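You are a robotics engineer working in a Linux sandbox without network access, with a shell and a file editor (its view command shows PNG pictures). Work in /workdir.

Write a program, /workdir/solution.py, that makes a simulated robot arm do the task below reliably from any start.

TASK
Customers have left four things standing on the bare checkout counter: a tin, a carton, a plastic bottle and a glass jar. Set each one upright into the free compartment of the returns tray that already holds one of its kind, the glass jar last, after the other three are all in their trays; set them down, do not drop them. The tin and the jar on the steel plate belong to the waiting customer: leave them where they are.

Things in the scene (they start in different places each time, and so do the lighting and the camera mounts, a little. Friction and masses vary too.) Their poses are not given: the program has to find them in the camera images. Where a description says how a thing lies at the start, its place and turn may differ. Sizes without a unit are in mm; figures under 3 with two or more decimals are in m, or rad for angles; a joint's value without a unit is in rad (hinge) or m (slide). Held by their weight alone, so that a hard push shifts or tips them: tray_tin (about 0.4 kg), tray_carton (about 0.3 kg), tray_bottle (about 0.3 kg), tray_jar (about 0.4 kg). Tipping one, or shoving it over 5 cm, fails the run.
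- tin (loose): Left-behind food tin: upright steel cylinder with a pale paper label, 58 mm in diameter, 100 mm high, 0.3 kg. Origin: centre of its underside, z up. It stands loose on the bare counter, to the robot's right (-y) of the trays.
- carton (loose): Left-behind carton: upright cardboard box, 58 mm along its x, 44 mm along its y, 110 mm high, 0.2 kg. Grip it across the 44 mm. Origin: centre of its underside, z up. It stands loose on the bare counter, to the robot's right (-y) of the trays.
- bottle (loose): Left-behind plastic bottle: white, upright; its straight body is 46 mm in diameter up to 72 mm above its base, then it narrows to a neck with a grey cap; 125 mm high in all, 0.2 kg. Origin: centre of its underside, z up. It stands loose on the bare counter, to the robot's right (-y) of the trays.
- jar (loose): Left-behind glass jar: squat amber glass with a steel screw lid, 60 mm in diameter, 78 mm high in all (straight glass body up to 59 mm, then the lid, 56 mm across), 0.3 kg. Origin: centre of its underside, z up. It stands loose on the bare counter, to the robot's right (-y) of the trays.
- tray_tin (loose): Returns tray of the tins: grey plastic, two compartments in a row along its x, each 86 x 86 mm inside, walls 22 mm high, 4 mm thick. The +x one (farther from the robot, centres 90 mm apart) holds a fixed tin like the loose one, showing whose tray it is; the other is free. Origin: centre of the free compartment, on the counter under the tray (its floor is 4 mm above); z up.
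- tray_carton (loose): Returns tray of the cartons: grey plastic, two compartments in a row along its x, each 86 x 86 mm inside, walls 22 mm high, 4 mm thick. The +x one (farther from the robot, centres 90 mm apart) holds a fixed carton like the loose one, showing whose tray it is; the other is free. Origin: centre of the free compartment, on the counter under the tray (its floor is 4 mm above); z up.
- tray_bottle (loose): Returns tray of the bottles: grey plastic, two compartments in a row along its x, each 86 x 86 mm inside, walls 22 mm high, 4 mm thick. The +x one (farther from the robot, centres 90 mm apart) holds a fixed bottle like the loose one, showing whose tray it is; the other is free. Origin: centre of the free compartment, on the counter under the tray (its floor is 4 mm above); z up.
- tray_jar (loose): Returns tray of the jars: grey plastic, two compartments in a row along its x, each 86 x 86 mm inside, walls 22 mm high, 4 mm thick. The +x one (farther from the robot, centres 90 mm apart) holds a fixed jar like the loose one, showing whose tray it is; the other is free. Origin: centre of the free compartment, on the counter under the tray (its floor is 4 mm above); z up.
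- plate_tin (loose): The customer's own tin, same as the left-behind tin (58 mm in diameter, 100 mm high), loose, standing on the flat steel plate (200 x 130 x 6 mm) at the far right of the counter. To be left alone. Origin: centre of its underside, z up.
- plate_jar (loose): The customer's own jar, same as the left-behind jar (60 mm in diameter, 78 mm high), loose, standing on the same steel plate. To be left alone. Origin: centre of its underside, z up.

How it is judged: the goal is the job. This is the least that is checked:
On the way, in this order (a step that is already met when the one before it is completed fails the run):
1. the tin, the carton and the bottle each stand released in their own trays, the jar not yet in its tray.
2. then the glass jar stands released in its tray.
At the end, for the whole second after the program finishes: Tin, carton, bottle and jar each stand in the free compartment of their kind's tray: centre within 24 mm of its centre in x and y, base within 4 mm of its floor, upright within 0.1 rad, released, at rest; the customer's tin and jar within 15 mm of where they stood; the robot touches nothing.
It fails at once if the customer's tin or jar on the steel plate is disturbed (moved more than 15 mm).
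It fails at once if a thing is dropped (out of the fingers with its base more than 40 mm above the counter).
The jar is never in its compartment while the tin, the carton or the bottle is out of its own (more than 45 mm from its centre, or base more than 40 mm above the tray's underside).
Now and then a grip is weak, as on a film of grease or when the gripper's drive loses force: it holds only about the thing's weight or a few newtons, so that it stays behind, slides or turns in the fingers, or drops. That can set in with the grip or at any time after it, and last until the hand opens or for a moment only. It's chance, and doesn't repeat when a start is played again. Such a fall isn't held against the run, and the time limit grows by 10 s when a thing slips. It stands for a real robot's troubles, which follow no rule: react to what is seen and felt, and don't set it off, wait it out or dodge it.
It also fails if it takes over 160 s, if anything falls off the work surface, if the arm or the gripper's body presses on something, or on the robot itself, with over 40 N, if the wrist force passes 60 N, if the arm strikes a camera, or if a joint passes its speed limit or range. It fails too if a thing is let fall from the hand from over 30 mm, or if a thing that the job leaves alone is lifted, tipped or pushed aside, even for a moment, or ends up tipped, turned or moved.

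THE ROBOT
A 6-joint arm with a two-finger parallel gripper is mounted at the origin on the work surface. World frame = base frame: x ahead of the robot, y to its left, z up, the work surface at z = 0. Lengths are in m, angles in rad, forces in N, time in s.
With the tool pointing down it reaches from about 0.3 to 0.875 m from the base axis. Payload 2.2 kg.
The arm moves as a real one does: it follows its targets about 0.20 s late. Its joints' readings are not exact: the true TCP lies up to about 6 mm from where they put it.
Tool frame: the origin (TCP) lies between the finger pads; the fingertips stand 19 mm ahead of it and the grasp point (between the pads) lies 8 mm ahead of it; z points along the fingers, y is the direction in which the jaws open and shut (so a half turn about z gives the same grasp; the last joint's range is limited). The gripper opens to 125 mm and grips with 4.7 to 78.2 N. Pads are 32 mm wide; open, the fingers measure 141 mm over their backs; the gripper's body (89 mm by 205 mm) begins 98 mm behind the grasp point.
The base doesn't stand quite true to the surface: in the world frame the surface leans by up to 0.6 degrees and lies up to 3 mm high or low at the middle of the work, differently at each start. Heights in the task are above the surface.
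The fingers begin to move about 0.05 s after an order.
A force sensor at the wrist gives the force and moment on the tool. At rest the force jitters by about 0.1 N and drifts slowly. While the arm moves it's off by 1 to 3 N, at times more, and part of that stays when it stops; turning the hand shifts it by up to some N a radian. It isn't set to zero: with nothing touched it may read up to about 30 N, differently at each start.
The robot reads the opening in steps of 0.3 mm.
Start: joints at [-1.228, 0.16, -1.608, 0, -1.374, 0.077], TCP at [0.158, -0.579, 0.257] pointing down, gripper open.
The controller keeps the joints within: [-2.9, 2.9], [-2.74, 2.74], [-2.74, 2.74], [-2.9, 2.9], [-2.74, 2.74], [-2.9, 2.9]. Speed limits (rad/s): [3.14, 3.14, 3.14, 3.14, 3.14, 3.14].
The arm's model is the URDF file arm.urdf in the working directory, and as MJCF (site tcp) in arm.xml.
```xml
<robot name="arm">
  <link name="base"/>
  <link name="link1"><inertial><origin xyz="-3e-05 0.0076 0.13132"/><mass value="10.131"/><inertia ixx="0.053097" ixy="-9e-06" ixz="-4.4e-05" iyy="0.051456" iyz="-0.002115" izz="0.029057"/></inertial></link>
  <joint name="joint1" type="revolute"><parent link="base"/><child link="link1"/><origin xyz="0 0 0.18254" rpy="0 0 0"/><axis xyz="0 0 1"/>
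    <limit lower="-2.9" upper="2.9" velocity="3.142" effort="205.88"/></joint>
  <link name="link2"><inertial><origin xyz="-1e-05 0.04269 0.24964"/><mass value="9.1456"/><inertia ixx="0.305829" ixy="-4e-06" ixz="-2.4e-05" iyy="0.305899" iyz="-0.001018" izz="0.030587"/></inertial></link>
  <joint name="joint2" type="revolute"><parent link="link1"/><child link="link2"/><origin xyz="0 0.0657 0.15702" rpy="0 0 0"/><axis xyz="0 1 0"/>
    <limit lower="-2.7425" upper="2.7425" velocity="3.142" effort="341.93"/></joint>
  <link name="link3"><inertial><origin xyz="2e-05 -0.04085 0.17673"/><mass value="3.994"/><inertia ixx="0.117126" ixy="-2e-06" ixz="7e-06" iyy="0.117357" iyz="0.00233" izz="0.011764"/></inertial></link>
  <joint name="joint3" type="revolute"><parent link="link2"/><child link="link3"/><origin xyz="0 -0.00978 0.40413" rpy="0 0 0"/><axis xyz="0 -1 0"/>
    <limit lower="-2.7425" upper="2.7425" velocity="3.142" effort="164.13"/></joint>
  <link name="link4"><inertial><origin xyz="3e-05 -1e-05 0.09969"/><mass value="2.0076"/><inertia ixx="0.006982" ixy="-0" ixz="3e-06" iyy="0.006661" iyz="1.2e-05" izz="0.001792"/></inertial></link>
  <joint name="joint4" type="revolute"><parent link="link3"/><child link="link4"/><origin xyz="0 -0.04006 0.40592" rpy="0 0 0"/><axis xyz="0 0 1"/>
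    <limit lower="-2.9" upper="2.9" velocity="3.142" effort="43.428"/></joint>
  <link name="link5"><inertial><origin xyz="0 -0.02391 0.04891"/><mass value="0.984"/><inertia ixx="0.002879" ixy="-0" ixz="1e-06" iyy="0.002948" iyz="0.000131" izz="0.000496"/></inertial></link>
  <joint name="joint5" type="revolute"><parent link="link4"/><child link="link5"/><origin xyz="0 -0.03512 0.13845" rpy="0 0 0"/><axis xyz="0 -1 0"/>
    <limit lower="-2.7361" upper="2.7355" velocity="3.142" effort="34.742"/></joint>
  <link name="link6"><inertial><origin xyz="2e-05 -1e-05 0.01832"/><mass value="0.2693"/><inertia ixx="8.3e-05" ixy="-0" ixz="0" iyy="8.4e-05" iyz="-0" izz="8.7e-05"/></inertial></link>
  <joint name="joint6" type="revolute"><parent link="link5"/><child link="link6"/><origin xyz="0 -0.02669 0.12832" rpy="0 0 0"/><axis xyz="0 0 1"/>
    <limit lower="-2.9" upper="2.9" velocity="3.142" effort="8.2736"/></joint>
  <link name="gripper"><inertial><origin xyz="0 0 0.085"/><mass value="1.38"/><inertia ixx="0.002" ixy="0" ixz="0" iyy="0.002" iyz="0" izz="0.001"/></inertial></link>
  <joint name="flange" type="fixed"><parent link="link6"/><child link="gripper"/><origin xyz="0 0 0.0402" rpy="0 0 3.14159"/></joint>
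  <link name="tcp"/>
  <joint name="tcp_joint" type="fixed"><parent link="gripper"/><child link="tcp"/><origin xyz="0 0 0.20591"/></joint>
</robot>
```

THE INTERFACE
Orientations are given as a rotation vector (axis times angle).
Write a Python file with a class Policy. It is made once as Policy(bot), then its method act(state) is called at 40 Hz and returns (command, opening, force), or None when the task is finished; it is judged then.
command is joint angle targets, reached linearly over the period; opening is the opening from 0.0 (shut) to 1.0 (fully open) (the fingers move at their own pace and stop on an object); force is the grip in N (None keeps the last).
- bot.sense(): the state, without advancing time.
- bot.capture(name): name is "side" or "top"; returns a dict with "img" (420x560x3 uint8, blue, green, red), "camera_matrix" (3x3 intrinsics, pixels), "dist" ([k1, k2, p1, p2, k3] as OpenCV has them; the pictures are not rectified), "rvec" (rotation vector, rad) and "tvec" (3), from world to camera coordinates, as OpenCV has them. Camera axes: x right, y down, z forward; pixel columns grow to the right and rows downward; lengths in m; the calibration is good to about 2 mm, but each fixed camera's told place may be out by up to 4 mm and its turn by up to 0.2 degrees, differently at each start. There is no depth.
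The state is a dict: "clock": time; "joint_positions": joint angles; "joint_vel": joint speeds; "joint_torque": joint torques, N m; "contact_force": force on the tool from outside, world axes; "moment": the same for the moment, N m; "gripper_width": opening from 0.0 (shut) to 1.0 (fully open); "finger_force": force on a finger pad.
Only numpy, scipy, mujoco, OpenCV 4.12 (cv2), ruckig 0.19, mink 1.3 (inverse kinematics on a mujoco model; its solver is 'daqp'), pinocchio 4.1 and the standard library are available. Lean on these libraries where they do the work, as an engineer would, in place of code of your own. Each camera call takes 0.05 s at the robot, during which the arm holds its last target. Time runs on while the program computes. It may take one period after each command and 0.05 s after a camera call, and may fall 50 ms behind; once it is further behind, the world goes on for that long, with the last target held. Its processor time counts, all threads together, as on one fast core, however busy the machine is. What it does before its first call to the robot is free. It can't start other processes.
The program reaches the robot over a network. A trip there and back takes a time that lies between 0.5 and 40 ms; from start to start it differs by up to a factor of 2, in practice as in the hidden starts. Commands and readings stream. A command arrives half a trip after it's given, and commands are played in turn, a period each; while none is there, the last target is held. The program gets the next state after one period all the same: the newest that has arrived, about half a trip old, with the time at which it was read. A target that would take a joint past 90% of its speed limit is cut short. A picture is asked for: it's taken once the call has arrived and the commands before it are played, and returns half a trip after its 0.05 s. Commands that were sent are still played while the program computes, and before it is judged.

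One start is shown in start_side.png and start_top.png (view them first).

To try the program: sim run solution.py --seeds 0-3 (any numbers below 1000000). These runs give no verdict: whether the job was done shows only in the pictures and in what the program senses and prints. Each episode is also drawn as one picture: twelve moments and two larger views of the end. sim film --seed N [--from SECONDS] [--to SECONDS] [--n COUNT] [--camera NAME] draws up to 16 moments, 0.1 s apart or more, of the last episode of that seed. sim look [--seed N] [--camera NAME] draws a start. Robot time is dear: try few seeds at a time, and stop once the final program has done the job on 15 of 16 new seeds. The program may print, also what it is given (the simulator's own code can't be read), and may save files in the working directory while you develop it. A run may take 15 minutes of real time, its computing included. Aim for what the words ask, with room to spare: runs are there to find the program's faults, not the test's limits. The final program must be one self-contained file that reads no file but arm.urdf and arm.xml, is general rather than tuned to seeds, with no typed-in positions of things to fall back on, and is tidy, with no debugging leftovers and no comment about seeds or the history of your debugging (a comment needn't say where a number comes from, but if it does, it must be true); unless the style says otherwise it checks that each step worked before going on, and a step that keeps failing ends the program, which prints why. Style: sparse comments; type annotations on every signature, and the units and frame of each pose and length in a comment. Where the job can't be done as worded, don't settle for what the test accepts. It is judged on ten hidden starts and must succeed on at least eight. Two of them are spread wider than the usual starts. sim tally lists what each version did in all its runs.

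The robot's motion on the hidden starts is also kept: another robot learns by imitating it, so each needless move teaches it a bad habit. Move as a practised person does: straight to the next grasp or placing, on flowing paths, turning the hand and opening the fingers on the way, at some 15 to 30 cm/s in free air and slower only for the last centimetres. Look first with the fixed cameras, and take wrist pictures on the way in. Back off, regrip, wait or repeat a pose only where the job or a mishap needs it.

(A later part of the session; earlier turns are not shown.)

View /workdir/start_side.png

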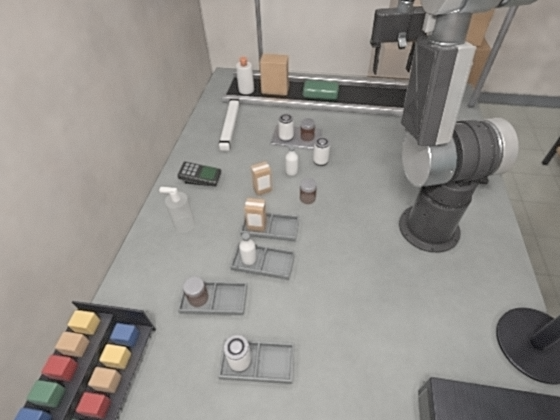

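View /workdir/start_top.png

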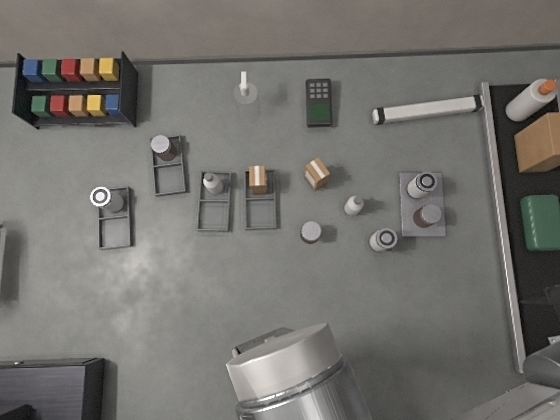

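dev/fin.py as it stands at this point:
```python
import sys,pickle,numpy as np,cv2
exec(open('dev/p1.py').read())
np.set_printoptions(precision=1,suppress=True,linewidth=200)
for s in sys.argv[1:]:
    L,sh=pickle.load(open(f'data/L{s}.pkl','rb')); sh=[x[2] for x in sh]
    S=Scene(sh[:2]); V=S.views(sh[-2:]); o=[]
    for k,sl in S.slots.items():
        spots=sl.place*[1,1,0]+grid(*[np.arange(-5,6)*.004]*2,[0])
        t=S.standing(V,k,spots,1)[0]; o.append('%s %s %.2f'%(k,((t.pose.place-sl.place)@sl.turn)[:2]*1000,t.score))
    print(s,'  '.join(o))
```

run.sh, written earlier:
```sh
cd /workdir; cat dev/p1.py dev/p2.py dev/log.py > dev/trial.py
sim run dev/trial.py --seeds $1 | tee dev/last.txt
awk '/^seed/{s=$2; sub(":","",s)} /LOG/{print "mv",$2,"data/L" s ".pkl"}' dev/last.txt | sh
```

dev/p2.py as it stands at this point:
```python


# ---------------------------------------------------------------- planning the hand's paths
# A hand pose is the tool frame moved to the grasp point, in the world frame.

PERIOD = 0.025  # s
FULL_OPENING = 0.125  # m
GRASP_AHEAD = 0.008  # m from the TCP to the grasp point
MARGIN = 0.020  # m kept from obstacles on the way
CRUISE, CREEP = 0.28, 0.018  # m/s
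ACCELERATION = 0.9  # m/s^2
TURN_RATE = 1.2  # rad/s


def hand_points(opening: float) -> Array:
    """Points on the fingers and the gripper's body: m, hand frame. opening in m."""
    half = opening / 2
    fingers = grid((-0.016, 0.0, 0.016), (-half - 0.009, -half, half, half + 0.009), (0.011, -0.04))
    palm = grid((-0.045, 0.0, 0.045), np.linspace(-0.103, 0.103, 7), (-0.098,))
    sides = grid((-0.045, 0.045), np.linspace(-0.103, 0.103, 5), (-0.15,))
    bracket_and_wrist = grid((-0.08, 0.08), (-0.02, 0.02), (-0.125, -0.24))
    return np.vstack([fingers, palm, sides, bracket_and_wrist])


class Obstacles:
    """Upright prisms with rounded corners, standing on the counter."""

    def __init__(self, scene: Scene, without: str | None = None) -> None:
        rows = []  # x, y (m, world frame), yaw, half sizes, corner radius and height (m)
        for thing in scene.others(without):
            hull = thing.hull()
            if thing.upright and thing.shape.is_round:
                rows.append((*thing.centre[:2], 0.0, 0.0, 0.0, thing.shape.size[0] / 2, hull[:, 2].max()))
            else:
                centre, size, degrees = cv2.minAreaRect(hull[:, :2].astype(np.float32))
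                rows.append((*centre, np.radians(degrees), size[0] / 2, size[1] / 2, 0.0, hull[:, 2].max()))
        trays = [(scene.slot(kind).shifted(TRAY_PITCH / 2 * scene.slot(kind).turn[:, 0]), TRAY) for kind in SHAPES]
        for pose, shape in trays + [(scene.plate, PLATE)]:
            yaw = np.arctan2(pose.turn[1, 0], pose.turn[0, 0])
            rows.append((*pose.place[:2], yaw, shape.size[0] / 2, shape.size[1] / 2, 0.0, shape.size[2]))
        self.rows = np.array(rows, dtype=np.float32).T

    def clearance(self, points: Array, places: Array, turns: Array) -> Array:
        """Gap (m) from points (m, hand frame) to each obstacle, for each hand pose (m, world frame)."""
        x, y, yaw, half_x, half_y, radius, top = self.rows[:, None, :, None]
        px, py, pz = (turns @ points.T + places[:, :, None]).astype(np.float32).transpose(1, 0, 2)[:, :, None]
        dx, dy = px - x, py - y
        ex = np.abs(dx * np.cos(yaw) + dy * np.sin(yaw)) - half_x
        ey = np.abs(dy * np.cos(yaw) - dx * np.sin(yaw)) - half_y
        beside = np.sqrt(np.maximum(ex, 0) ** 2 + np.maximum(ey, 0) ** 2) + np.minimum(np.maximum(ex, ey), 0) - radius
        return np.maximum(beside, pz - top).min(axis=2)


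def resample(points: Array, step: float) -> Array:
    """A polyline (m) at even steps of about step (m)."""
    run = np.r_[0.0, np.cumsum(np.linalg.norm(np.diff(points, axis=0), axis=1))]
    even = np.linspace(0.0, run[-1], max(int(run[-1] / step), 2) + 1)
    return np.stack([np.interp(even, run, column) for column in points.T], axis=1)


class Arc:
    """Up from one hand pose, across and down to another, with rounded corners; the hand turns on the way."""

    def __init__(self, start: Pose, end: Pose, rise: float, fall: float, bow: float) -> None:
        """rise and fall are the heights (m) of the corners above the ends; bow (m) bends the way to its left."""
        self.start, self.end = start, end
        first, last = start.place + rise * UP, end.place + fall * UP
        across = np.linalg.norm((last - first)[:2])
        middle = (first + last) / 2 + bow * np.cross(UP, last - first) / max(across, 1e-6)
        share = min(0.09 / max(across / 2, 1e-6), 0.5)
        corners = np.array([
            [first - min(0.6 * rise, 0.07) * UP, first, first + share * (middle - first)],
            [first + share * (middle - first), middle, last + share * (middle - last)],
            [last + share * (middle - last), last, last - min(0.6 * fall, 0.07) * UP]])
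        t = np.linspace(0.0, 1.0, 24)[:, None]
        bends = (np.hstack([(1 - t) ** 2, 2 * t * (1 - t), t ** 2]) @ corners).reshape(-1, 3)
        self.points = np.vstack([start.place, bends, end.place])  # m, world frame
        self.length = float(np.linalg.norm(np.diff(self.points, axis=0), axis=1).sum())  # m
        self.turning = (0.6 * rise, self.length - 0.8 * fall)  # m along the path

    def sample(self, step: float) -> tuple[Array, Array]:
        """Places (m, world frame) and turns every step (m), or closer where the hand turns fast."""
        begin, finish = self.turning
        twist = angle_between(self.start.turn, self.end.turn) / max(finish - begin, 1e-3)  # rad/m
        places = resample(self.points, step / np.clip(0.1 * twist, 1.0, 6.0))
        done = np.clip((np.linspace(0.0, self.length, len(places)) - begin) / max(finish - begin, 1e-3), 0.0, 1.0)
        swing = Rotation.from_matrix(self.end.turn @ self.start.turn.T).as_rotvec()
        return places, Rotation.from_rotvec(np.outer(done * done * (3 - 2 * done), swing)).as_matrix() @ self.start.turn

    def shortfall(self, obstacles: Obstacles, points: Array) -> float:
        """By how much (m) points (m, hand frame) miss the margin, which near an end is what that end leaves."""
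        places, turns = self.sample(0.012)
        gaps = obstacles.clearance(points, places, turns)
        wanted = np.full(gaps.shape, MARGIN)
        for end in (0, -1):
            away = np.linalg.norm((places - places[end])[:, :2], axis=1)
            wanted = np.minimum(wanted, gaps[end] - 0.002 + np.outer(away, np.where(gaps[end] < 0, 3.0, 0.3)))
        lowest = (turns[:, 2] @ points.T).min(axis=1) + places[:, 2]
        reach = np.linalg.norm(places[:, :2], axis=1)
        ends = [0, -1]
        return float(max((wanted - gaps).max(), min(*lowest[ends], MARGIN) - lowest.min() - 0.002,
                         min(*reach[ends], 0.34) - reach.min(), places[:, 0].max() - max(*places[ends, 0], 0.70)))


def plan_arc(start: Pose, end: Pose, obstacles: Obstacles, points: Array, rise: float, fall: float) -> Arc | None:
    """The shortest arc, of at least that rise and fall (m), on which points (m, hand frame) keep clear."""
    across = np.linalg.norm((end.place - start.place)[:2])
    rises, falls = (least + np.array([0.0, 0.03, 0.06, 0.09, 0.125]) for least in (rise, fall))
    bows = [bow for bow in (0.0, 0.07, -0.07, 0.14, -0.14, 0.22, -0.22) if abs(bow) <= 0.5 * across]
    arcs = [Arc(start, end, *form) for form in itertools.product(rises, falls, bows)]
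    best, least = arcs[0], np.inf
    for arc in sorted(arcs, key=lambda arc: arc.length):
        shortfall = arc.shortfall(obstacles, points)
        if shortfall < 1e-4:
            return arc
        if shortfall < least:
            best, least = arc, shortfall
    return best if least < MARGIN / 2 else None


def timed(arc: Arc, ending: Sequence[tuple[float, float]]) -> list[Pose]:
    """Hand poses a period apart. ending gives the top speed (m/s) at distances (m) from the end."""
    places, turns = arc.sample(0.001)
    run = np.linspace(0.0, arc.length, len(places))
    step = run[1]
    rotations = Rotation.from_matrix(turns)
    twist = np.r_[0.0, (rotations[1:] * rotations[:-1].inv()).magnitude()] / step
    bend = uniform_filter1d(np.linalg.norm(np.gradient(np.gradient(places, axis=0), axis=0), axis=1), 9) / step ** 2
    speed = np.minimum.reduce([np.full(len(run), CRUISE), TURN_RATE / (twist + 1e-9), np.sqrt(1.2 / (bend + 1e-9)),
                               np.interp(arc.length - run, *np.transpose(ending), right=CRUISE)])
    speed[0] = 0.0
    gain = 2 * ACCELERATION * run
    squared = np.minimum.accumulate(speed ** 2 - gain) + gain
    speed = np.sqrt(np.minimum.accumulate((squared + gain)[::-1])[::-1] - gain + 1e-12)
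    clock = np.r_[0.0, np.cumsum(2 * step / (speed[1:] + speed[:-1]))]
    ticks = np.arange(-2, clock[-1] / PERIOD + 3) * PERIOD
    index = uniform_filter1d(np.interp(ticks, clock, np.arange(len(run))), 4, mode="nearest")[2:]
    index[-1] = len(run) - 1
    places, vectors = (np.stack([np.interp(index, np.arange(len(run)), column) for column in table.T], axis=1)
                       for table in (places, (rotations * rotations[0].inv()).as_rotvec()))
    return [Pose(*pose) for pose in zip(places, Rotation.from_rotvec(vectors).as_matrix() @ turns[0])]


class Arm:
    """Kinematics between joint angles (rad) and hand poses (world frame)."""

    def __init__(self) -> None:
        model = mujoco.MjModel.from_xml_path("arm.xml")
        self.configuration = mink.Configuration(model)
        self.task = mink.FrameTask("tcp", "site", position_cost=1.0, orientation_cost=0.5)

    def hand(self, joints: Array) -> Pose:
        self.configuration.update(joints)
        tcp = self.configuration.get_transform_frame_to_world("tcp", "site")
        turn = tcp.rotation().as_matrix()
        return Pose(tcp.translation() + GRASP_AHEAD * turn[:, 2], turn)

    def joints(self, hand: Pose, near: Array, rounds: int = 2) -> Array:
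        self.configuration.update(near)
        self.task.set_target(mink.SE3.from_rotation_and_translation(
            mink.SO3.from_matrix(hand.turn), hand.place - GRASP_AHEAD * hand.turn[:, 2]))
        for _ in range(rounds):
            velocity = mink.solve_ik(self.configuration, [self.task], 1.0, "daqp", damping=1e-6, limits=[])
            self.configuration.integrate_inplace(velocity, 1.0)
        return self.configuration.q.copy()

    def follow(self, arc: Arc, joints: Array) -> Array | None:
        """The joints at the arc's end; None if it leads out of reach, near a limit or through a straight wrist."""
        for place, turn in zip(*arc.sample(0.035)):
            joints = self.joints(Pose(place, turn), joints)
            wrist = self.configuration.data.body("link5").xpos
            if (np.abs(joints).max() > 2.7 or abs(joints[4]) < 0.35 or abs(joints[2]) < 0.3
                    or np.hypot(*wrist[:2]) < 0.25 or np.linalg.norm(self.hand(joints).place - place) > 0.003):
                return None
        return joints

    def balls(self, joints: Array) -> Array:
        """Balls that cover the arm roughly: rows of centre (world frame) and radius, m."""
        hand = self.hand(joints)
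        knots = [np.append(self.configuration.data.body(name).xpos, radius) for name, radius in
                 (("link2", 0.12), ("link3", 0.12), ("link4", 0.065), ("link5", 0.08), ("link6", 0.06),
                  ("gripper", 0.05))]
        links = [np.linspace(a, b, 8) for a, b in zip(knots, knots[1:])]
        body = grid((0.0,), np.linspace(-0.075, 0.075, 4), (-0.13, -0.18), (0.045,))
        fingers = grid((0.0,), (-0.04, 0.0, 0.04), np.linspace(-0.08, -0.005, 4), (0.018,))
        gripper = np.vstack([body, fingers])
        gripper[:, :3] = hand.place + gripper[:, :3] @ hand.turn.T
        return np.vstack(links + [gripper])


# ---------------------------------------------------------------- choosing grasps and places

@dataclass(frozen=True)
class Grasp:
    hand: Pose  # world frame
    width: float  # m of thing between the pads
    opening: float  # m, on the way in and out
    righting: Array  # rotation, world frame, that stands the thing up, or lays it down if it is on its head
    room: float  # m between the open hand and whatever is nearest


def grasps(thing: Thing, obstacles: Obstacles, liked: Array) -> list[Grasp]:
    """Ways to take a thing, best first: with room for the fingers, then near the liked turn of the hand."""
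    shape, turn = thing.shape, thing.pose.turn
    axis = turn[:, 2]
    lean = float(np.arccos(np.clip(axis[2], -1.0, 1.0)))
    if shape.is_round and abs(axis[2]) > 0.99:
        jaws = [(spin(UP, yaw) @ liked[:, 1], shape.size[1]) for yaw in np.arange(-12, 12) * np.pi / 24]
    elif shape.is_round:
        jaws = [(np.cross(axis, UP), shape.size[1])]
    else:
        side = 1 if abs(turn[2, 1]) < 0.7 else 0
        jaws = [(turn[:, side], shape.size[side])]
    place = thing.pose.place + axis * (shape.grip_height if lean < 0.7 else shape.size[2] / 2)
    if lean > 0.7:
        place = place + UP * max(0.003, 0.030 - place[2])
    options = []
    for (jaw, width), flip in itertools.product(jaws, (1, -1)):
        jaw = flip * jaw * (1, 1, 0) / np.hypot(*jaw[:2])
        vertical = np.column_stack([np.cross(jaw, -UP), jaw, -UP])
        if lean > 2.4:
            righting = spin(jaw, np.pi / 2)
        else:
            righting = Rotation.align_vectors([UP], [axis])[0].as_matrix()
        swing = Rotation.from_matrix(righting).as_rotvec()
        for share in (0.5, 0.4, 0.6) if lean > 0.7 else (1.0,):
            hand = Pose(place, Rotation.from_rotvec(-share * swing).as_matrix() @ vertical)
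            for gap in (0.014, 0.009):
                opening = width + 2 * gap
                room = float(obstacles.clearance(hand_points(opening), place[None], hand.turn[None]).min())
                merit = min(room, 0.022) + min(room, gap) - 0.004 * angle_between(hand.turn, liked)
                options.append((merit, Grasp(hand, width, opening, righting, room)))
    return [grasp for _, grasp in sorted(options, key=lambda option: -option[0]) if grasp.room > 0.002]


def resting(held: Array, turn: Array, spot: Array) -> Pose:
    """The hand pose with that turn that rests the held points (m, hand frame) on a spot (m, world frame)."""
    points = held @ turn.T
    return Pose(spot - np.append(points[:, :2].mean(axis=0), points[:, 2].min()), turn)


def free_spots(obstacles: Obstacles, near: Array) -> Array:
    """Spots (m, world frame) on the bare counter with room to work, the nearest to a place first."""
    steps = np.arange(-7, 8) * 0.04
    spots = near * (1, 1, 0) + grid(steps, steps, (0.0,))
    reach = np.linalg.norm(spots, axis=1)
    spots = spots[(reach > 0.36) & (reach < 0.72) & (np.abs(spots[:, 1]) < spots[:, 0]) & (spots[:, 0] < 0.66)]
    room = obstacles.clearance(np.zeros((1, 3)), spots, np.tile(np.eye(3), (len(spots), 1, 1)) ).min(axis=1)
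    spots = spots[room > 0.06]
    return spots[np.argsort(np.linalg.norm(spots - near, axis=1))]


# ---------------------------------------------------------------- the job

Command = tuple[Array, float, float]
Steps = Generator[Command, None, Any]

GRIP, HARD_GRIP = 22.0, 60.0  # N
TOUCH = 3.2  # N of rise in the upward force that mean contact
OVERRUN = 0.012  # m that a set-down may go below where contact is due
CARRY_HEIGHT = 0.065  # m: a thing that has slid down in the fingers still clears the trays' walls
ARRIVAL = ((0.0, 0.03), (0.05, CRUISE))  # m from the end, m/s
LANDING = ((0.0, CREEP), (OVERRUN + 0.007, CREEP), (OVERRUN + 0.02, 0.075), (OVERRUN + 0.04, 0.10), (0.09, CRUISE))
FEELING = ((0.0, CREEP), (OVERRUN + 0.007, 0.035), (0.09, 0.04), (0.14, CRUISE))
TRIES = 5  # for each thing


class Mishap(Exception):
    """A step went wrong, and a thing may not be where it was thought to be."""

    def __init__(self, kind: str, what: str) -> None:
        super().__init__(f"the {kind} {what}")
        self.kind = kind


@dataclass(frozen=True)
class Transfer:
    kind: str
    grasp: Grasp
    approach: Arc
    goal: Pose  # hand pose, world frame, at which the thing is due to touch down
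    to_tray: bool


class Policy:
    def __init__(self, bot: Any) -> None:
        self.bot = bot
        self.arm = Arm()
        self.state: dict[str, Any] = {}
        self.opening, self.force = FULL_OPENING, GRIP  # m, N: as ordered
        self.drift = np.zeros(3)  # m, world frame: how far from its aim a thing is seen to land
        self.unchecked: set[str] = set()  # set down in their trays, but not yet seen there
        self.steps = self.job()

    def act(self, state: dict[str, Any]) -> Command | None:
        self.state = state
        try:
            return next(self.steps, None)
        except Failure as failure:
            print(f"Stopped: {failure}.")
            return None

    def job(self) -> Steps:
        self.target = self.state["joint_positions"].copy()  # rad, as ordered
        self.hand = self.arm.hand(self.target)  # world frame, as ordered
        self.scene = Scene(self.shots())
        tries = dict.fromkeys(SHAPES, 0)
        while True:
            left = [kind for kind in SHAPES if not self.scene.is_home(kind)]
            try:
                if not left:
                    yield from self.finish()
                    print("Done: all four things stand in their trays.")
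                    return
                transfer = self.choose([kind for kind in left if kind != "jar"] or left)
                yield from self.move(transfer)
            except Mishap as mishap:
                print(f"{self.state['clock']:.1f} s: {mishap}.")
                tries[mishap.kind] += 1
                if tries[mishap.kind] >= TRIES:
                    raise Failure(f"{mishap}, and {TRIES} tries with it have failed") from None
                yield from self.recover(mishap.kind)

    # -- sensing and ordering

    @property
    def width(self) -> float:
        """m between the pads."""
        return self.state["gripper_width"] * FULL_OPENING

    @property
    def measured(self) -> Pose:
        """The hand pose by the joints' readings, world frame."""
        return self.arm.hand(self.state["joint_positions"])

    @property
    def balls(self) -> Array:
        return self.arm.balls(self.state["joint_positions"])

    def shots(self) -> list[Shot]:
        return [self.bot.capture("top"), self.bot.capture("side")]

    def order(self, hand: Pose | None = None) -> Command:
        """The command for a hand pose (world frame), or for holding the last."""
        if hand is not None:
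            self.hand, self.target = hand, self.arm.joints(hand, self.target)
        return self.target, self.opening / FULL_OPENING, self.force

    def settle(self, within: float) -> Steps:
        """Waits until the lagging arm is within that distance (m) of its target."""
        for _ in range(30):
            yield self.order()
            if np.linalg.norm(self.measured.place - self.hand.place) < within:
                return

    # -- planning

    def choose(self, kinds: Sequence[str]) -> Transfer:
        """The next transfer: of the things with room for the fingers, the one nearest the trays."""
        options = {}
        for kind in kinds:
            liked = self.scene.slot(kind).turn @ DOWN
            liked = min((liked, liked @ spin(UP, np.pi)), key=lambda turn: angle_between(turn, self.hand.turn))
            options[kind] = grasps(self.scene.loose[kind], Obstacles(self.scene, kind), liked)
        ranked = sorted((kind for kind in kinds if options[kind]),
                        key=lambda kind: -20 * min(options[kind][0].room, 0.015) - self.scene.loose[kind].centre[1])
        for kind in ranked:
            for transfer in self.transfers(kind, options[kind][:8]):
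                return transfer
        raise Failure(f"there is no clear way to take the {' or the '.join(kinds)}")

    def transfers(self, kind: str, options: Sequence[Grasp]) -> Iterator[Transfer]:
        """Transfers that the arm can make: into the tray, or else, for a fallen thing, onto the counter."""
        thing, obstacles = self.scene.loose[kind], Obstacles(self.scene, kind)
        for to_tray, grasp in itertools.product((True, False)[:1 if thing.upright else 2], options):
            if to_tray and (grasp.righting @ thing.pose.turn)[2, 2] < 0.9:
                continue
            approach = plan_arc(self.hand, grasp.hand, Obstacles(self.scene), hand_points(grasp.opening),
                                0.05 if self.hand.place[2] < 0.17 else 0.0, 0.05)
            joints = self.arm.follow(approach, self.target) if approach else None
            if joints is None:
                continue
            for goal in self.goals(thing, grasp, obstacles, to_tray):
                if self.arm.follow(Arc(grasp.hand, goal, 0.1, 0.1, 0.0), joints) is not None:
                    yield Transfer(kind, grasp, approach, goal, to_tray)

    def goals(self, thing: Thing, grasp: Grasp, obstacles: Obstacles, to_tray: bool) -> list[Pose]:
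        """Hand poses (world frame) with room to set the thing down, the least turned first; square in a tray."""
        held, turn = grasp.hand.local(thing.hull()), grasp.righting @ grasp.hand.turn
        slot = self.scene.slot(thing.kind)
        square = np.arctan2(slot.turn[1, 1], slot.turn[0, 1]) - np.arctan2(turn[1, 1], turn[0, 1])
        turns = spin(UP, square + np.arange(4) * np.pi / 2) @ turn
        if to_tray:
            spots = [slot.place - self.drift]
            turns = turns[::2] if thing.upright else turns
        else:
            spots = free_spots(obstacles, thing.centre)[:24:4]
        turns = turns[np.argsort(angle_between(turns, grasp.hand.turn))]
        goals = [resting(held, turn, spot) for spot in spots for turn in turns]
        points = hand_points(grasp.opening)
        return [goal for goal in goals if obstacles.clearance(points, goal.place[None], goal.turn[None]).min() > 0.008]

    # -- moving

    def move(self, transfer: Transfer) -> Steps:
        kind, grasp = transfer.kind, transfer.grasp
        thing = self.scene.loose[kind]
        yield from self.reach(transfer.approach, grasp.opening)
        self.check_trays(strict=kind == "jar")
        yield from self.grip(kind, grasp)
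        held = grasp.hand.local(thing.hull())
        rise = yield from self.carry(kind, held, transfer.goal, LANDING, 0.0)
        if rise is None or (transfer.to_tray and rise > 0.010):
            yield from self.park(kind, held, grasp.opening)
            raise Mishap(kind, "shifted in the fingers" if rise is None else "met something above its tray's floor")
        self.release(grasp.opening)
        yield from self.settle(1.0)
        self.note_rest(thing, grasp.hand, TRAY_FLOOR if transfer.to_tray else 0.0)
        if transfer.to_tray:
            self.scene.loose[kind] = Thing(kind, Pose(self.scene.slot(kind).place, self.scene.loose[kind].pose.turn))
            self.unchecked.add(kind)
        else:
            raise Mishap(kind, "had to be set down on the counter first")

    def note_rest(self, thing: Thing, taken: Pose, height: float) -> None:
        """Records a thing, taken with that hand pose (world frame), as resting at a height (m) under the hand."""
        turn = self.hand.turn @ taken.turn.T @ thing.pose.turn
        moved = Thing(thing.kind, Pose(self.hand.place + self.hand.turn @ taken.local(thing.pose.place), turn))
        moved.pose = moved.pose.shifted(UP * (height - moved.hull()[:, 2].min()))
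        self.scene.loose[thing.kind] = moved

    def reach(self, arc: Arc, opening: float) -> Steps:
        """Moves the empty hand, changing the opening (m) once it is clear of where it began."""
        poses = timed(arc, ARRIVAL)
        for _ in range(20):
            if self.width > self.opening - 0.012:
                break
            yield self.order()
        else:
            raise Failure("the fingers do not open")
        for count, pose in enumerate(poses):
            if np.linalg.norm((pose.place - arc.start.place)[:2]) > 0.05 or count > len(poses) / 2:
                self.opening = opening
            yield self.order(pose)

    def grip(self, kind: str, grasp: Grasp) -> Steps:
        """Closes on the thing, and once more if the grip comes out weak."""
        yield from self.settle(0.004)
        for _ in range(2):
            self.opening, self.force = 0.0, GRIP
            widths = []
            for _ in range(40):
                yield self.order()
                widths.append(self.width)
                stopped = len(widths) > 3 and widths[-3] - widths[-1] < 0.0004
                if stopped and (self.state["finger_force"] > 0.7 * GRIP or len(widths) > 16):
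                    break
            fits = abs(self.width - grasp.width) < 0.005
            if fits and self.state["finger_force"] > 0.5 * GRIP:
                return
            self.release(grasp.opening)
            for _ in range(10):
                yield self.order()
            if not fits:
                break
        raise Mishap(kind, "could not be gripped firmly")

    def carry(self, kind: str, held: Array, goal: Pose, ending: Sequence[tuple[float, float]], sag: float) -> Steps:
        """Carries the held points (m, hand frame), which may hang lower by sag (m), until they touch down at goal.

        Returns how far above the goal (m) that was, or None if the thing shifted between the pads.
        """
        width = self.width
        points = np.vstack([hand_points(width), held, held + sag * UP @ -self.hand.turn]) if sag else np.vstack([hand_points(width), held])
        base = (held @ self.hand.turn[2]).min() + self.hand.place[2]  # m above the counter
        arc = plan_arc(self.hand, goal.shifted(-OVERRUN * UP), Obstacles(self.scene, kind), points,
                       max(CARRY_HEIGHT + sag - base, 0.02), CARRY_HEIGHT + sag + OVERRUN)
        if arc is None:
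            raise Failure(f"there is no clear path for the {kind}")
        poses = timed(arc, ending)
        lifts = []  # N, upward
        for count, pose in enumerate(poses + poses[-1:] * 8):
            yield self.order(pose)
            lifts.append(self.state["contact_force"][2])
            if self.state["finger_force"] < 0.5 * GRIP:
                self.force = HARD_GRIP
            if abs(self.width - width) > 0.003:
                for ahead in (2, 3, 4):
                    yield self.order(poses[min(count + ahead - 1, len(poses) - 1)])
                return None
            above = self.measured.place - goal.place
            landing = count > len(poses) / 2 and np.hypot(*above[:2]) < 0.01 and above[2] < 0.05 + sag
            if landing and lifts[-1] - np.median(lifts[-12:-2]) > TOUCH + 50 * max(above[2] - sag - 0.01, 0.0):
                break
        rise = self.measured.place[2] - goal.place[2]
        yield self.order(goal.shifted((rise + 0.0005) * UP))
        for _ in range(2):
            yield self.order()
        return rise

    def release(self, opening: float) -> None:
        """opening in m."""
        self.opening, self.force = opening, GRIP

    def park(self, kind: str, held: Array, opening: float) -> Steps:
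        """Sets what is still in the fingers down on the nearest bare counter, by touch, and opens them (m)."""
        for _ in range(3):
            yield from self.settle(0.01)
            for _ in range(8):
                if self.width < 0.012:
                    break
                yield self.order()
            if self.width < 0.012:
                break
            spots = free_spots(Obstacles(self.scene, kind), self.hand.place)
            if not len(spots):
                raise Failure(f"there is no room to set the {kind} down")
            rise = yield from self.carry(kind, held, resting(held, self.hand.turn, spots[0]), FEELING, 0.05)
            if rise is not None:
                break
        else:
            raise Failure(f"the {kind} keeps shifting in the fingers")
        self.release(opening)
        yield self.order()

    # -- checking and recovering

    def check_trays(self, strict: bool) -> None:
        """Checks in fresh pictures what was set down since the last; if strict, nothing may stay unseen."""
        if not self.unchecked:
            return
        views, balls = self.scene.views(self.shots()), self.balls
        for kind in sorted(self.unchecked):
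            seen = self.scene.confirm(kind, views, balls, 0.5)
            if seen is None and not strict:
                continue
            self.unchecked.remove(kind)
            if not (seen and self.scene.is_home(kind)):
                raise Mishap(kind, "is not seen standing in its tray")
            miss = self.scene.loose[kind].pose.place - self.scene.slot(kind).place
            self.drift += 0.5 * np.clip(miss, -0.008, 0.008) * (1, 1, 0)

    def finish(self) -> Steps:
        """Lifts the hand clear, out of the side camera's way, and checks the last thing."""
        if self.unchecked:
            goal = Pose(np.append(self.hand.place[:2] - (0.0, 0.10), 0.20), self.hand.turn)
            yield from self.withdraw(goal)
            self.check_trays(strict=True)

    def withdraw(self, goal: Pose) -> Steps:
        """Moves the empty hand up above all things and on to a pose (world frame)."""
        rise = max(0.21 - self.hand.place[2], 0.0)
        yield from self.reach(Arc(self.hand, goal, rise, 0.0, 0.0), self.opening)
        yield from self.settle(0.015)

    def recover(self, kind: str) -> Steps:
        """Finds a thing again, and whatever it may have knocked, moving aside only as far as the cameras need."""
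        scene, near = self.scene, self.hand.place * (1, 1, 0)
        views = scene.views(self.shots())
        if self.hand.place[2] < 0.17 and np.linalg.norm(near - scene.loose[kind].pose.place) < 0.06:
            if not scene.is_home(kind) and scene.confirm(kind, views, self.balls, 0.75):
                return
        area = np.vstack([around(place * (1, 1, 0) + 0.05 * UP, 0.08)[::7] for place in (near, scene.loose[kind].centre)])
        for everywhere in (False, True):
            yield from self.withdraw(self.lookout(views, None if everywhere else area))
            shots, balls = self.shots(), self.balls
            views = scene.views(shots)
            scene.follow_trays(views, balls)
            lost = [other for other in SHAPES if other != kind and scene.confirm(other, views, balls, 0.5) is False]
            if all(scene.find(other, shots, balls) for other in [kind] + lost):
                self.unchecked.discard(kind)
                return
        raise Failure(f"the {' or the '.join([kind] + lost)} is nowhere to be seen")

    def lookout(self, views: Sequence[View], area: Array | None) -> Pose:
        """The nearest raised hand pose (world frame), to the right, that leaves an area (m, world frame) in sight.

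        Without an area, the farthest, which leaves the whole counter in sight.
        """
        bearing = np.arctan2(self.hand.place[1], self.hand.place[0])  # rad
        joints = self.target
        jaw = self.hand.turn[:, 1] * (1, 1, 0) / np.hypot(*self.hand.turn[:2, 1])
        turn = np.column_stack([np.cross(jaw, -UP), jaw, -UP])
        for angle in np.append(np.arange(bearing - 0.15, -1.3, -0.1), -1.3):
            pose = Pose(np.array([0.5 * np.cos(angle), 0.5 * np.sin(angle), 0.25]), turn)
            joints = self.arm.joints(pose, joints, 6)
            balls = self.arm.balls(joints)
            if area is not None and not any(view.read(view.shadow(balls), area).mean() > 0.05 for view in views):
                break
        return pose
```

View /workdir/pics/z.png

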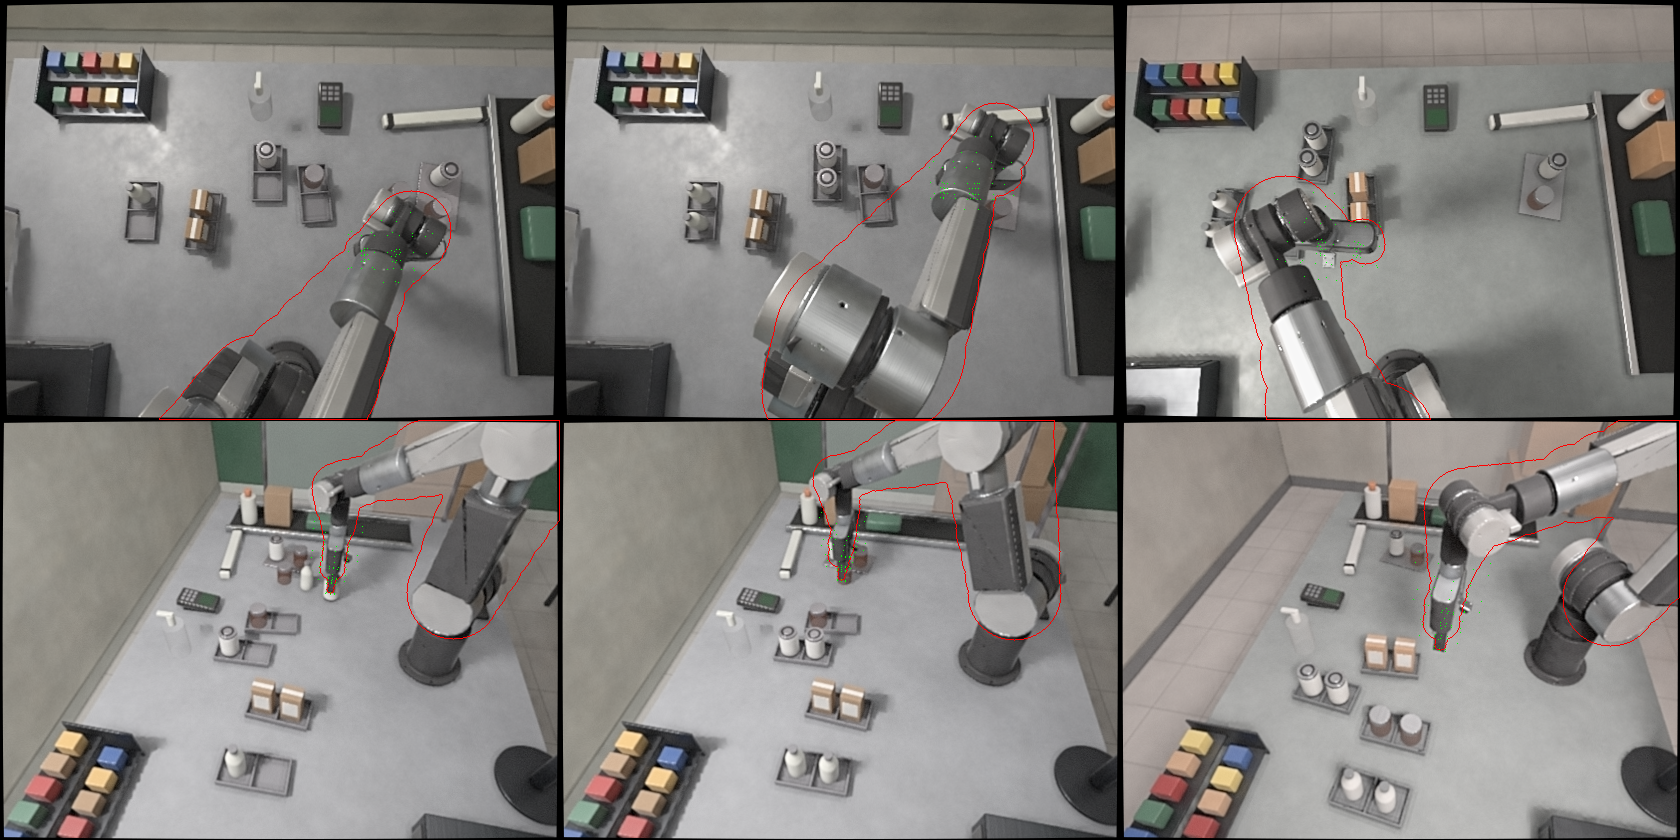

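```bash
cd /workdir; python - <<'E'
s=open('dev/p2.py').read()
s=s.replace('''    bracket_and_wrist = grid((-0.08, 0.08), (-0.02, 0.02), (-0.125, -0.24))
    return np.vstack([fingers, palm, sides, bracket_and_wrist])''','''    bracket = grid((-0.085,), (-0.02, 0.02), (-0.14,))
    wrist = grid((-0.05, 0.05), (-0.03, 0.03), (-0.24,))
    return np.vstack([fingers, palm, sides, bracket, wrist])''')
s=s.replace('''        return np.vstack(links + [gripper])''','''        wrist = self.configuration.data.body("link5")
        motor = np.append(wrist.xpos + 0.06 * wrist.xmat[1::3], 0.06)
        return np.vstack(links + [gripper, motor])''')
s=s.replace('''        points = np.vstack([hand_points(width), held, held + sag * UP @ -self.hand.turn]) if sag else np.vstack([hand_points(width), held])''','''        points = np.vstack([hand_points(width), held])''')
open('dev/p2.py','w').write(s)
E
bash dev/run.sh 4-11 | grep -v -e LOG -e drawn; python dev/fin.py 4 5 6 7 8 9 10 11
```

```text
seed 4: ran (34.3 s, 0.91 s of it while the program computed)
  peaks (forces smoothed over 0.04 s; joint_speed as a share of its limit): {'wrist_N': 12.19, 'joint_speed': 0.26}
  printed:
    Done: all four things stand in their trays.
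seed 5: ran (56.6 s, 2.48 s of it while the program computed)
  peaks (forces smoothed over 0.04 s; joint_speed as a share of its limit): {'wrist_N': 27.92, 'joint_speed': 0.39}
  printed:
    16.4 s: the carton met something above its tray's floor.
    37.4 s: the tin met something above its tray's floor.
    Done: all four things stand in their trays.
seed 6: ran (33.03 s, 0.8 s of it while the program computed)
  peaks (forces smoothed over 0.04 s; joint_speed as a share of its limit): {'wrist_N': 16.08, 'joint_speed': 0.24}
  printed:
    Done: all four things stand in their trays.
seed 7: ran (30.23 s, 0.99 s of it while the program computed)
  peaks (forces smoothed over 0.04 s; joint_speed as a share of its limit): {'wrist_N': 15.37, 'joint_speed': 0.23}
  printed:
    Done: all four things stand in their trays.
seed 8: ran (32.45 s, 1.82 s of it while the program computed)
  peaks (forces smoothed over 0.04 s; joint_speed as a share of its limit): {'wrist_N': 14.85, 'joint_speed': 0.23}
  printed:
    Done: all four things stand in their trays.
seed 9: ran (32.67 s, 1.18 s of it while the program computed)
  peaks (forces smoothed over 0.04 s; joint_speed as a share of its limit): {'wrist_N': 12.91, 'joint_speed': 0.28}
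  printed:
    Done: all four things stand in their trays.
seed 10: ran (33.67 s, 1.57 s of it while the program computed)
  peaks (forces smoothed over 0.04 s; joint_speed as a share of its limit): {'wrist_N': 12.07, 'joint_speed': 0.23}
  printed:
    Done: all four things stand in their trays.
seed 11: ran (31.05 s, 0.85 s of it while the program computed)
  peaks (forces smoothed over 0.04 s; joint_speed as a share of its limit): {'wrist_N': 8.87, 'joint_speed': 0.22}
  printed:
    Done: all four things stand in their trays.
8 run
Traceback (most recent call last):
  File "/workdir/dev/fin.py", line 7, in <module>
    for k,sl in S.slots.items():
                ^^^^^^^
AttributeError: 'Scene' object has no attribute 'slots'. Did you mean: 'slot'?
```

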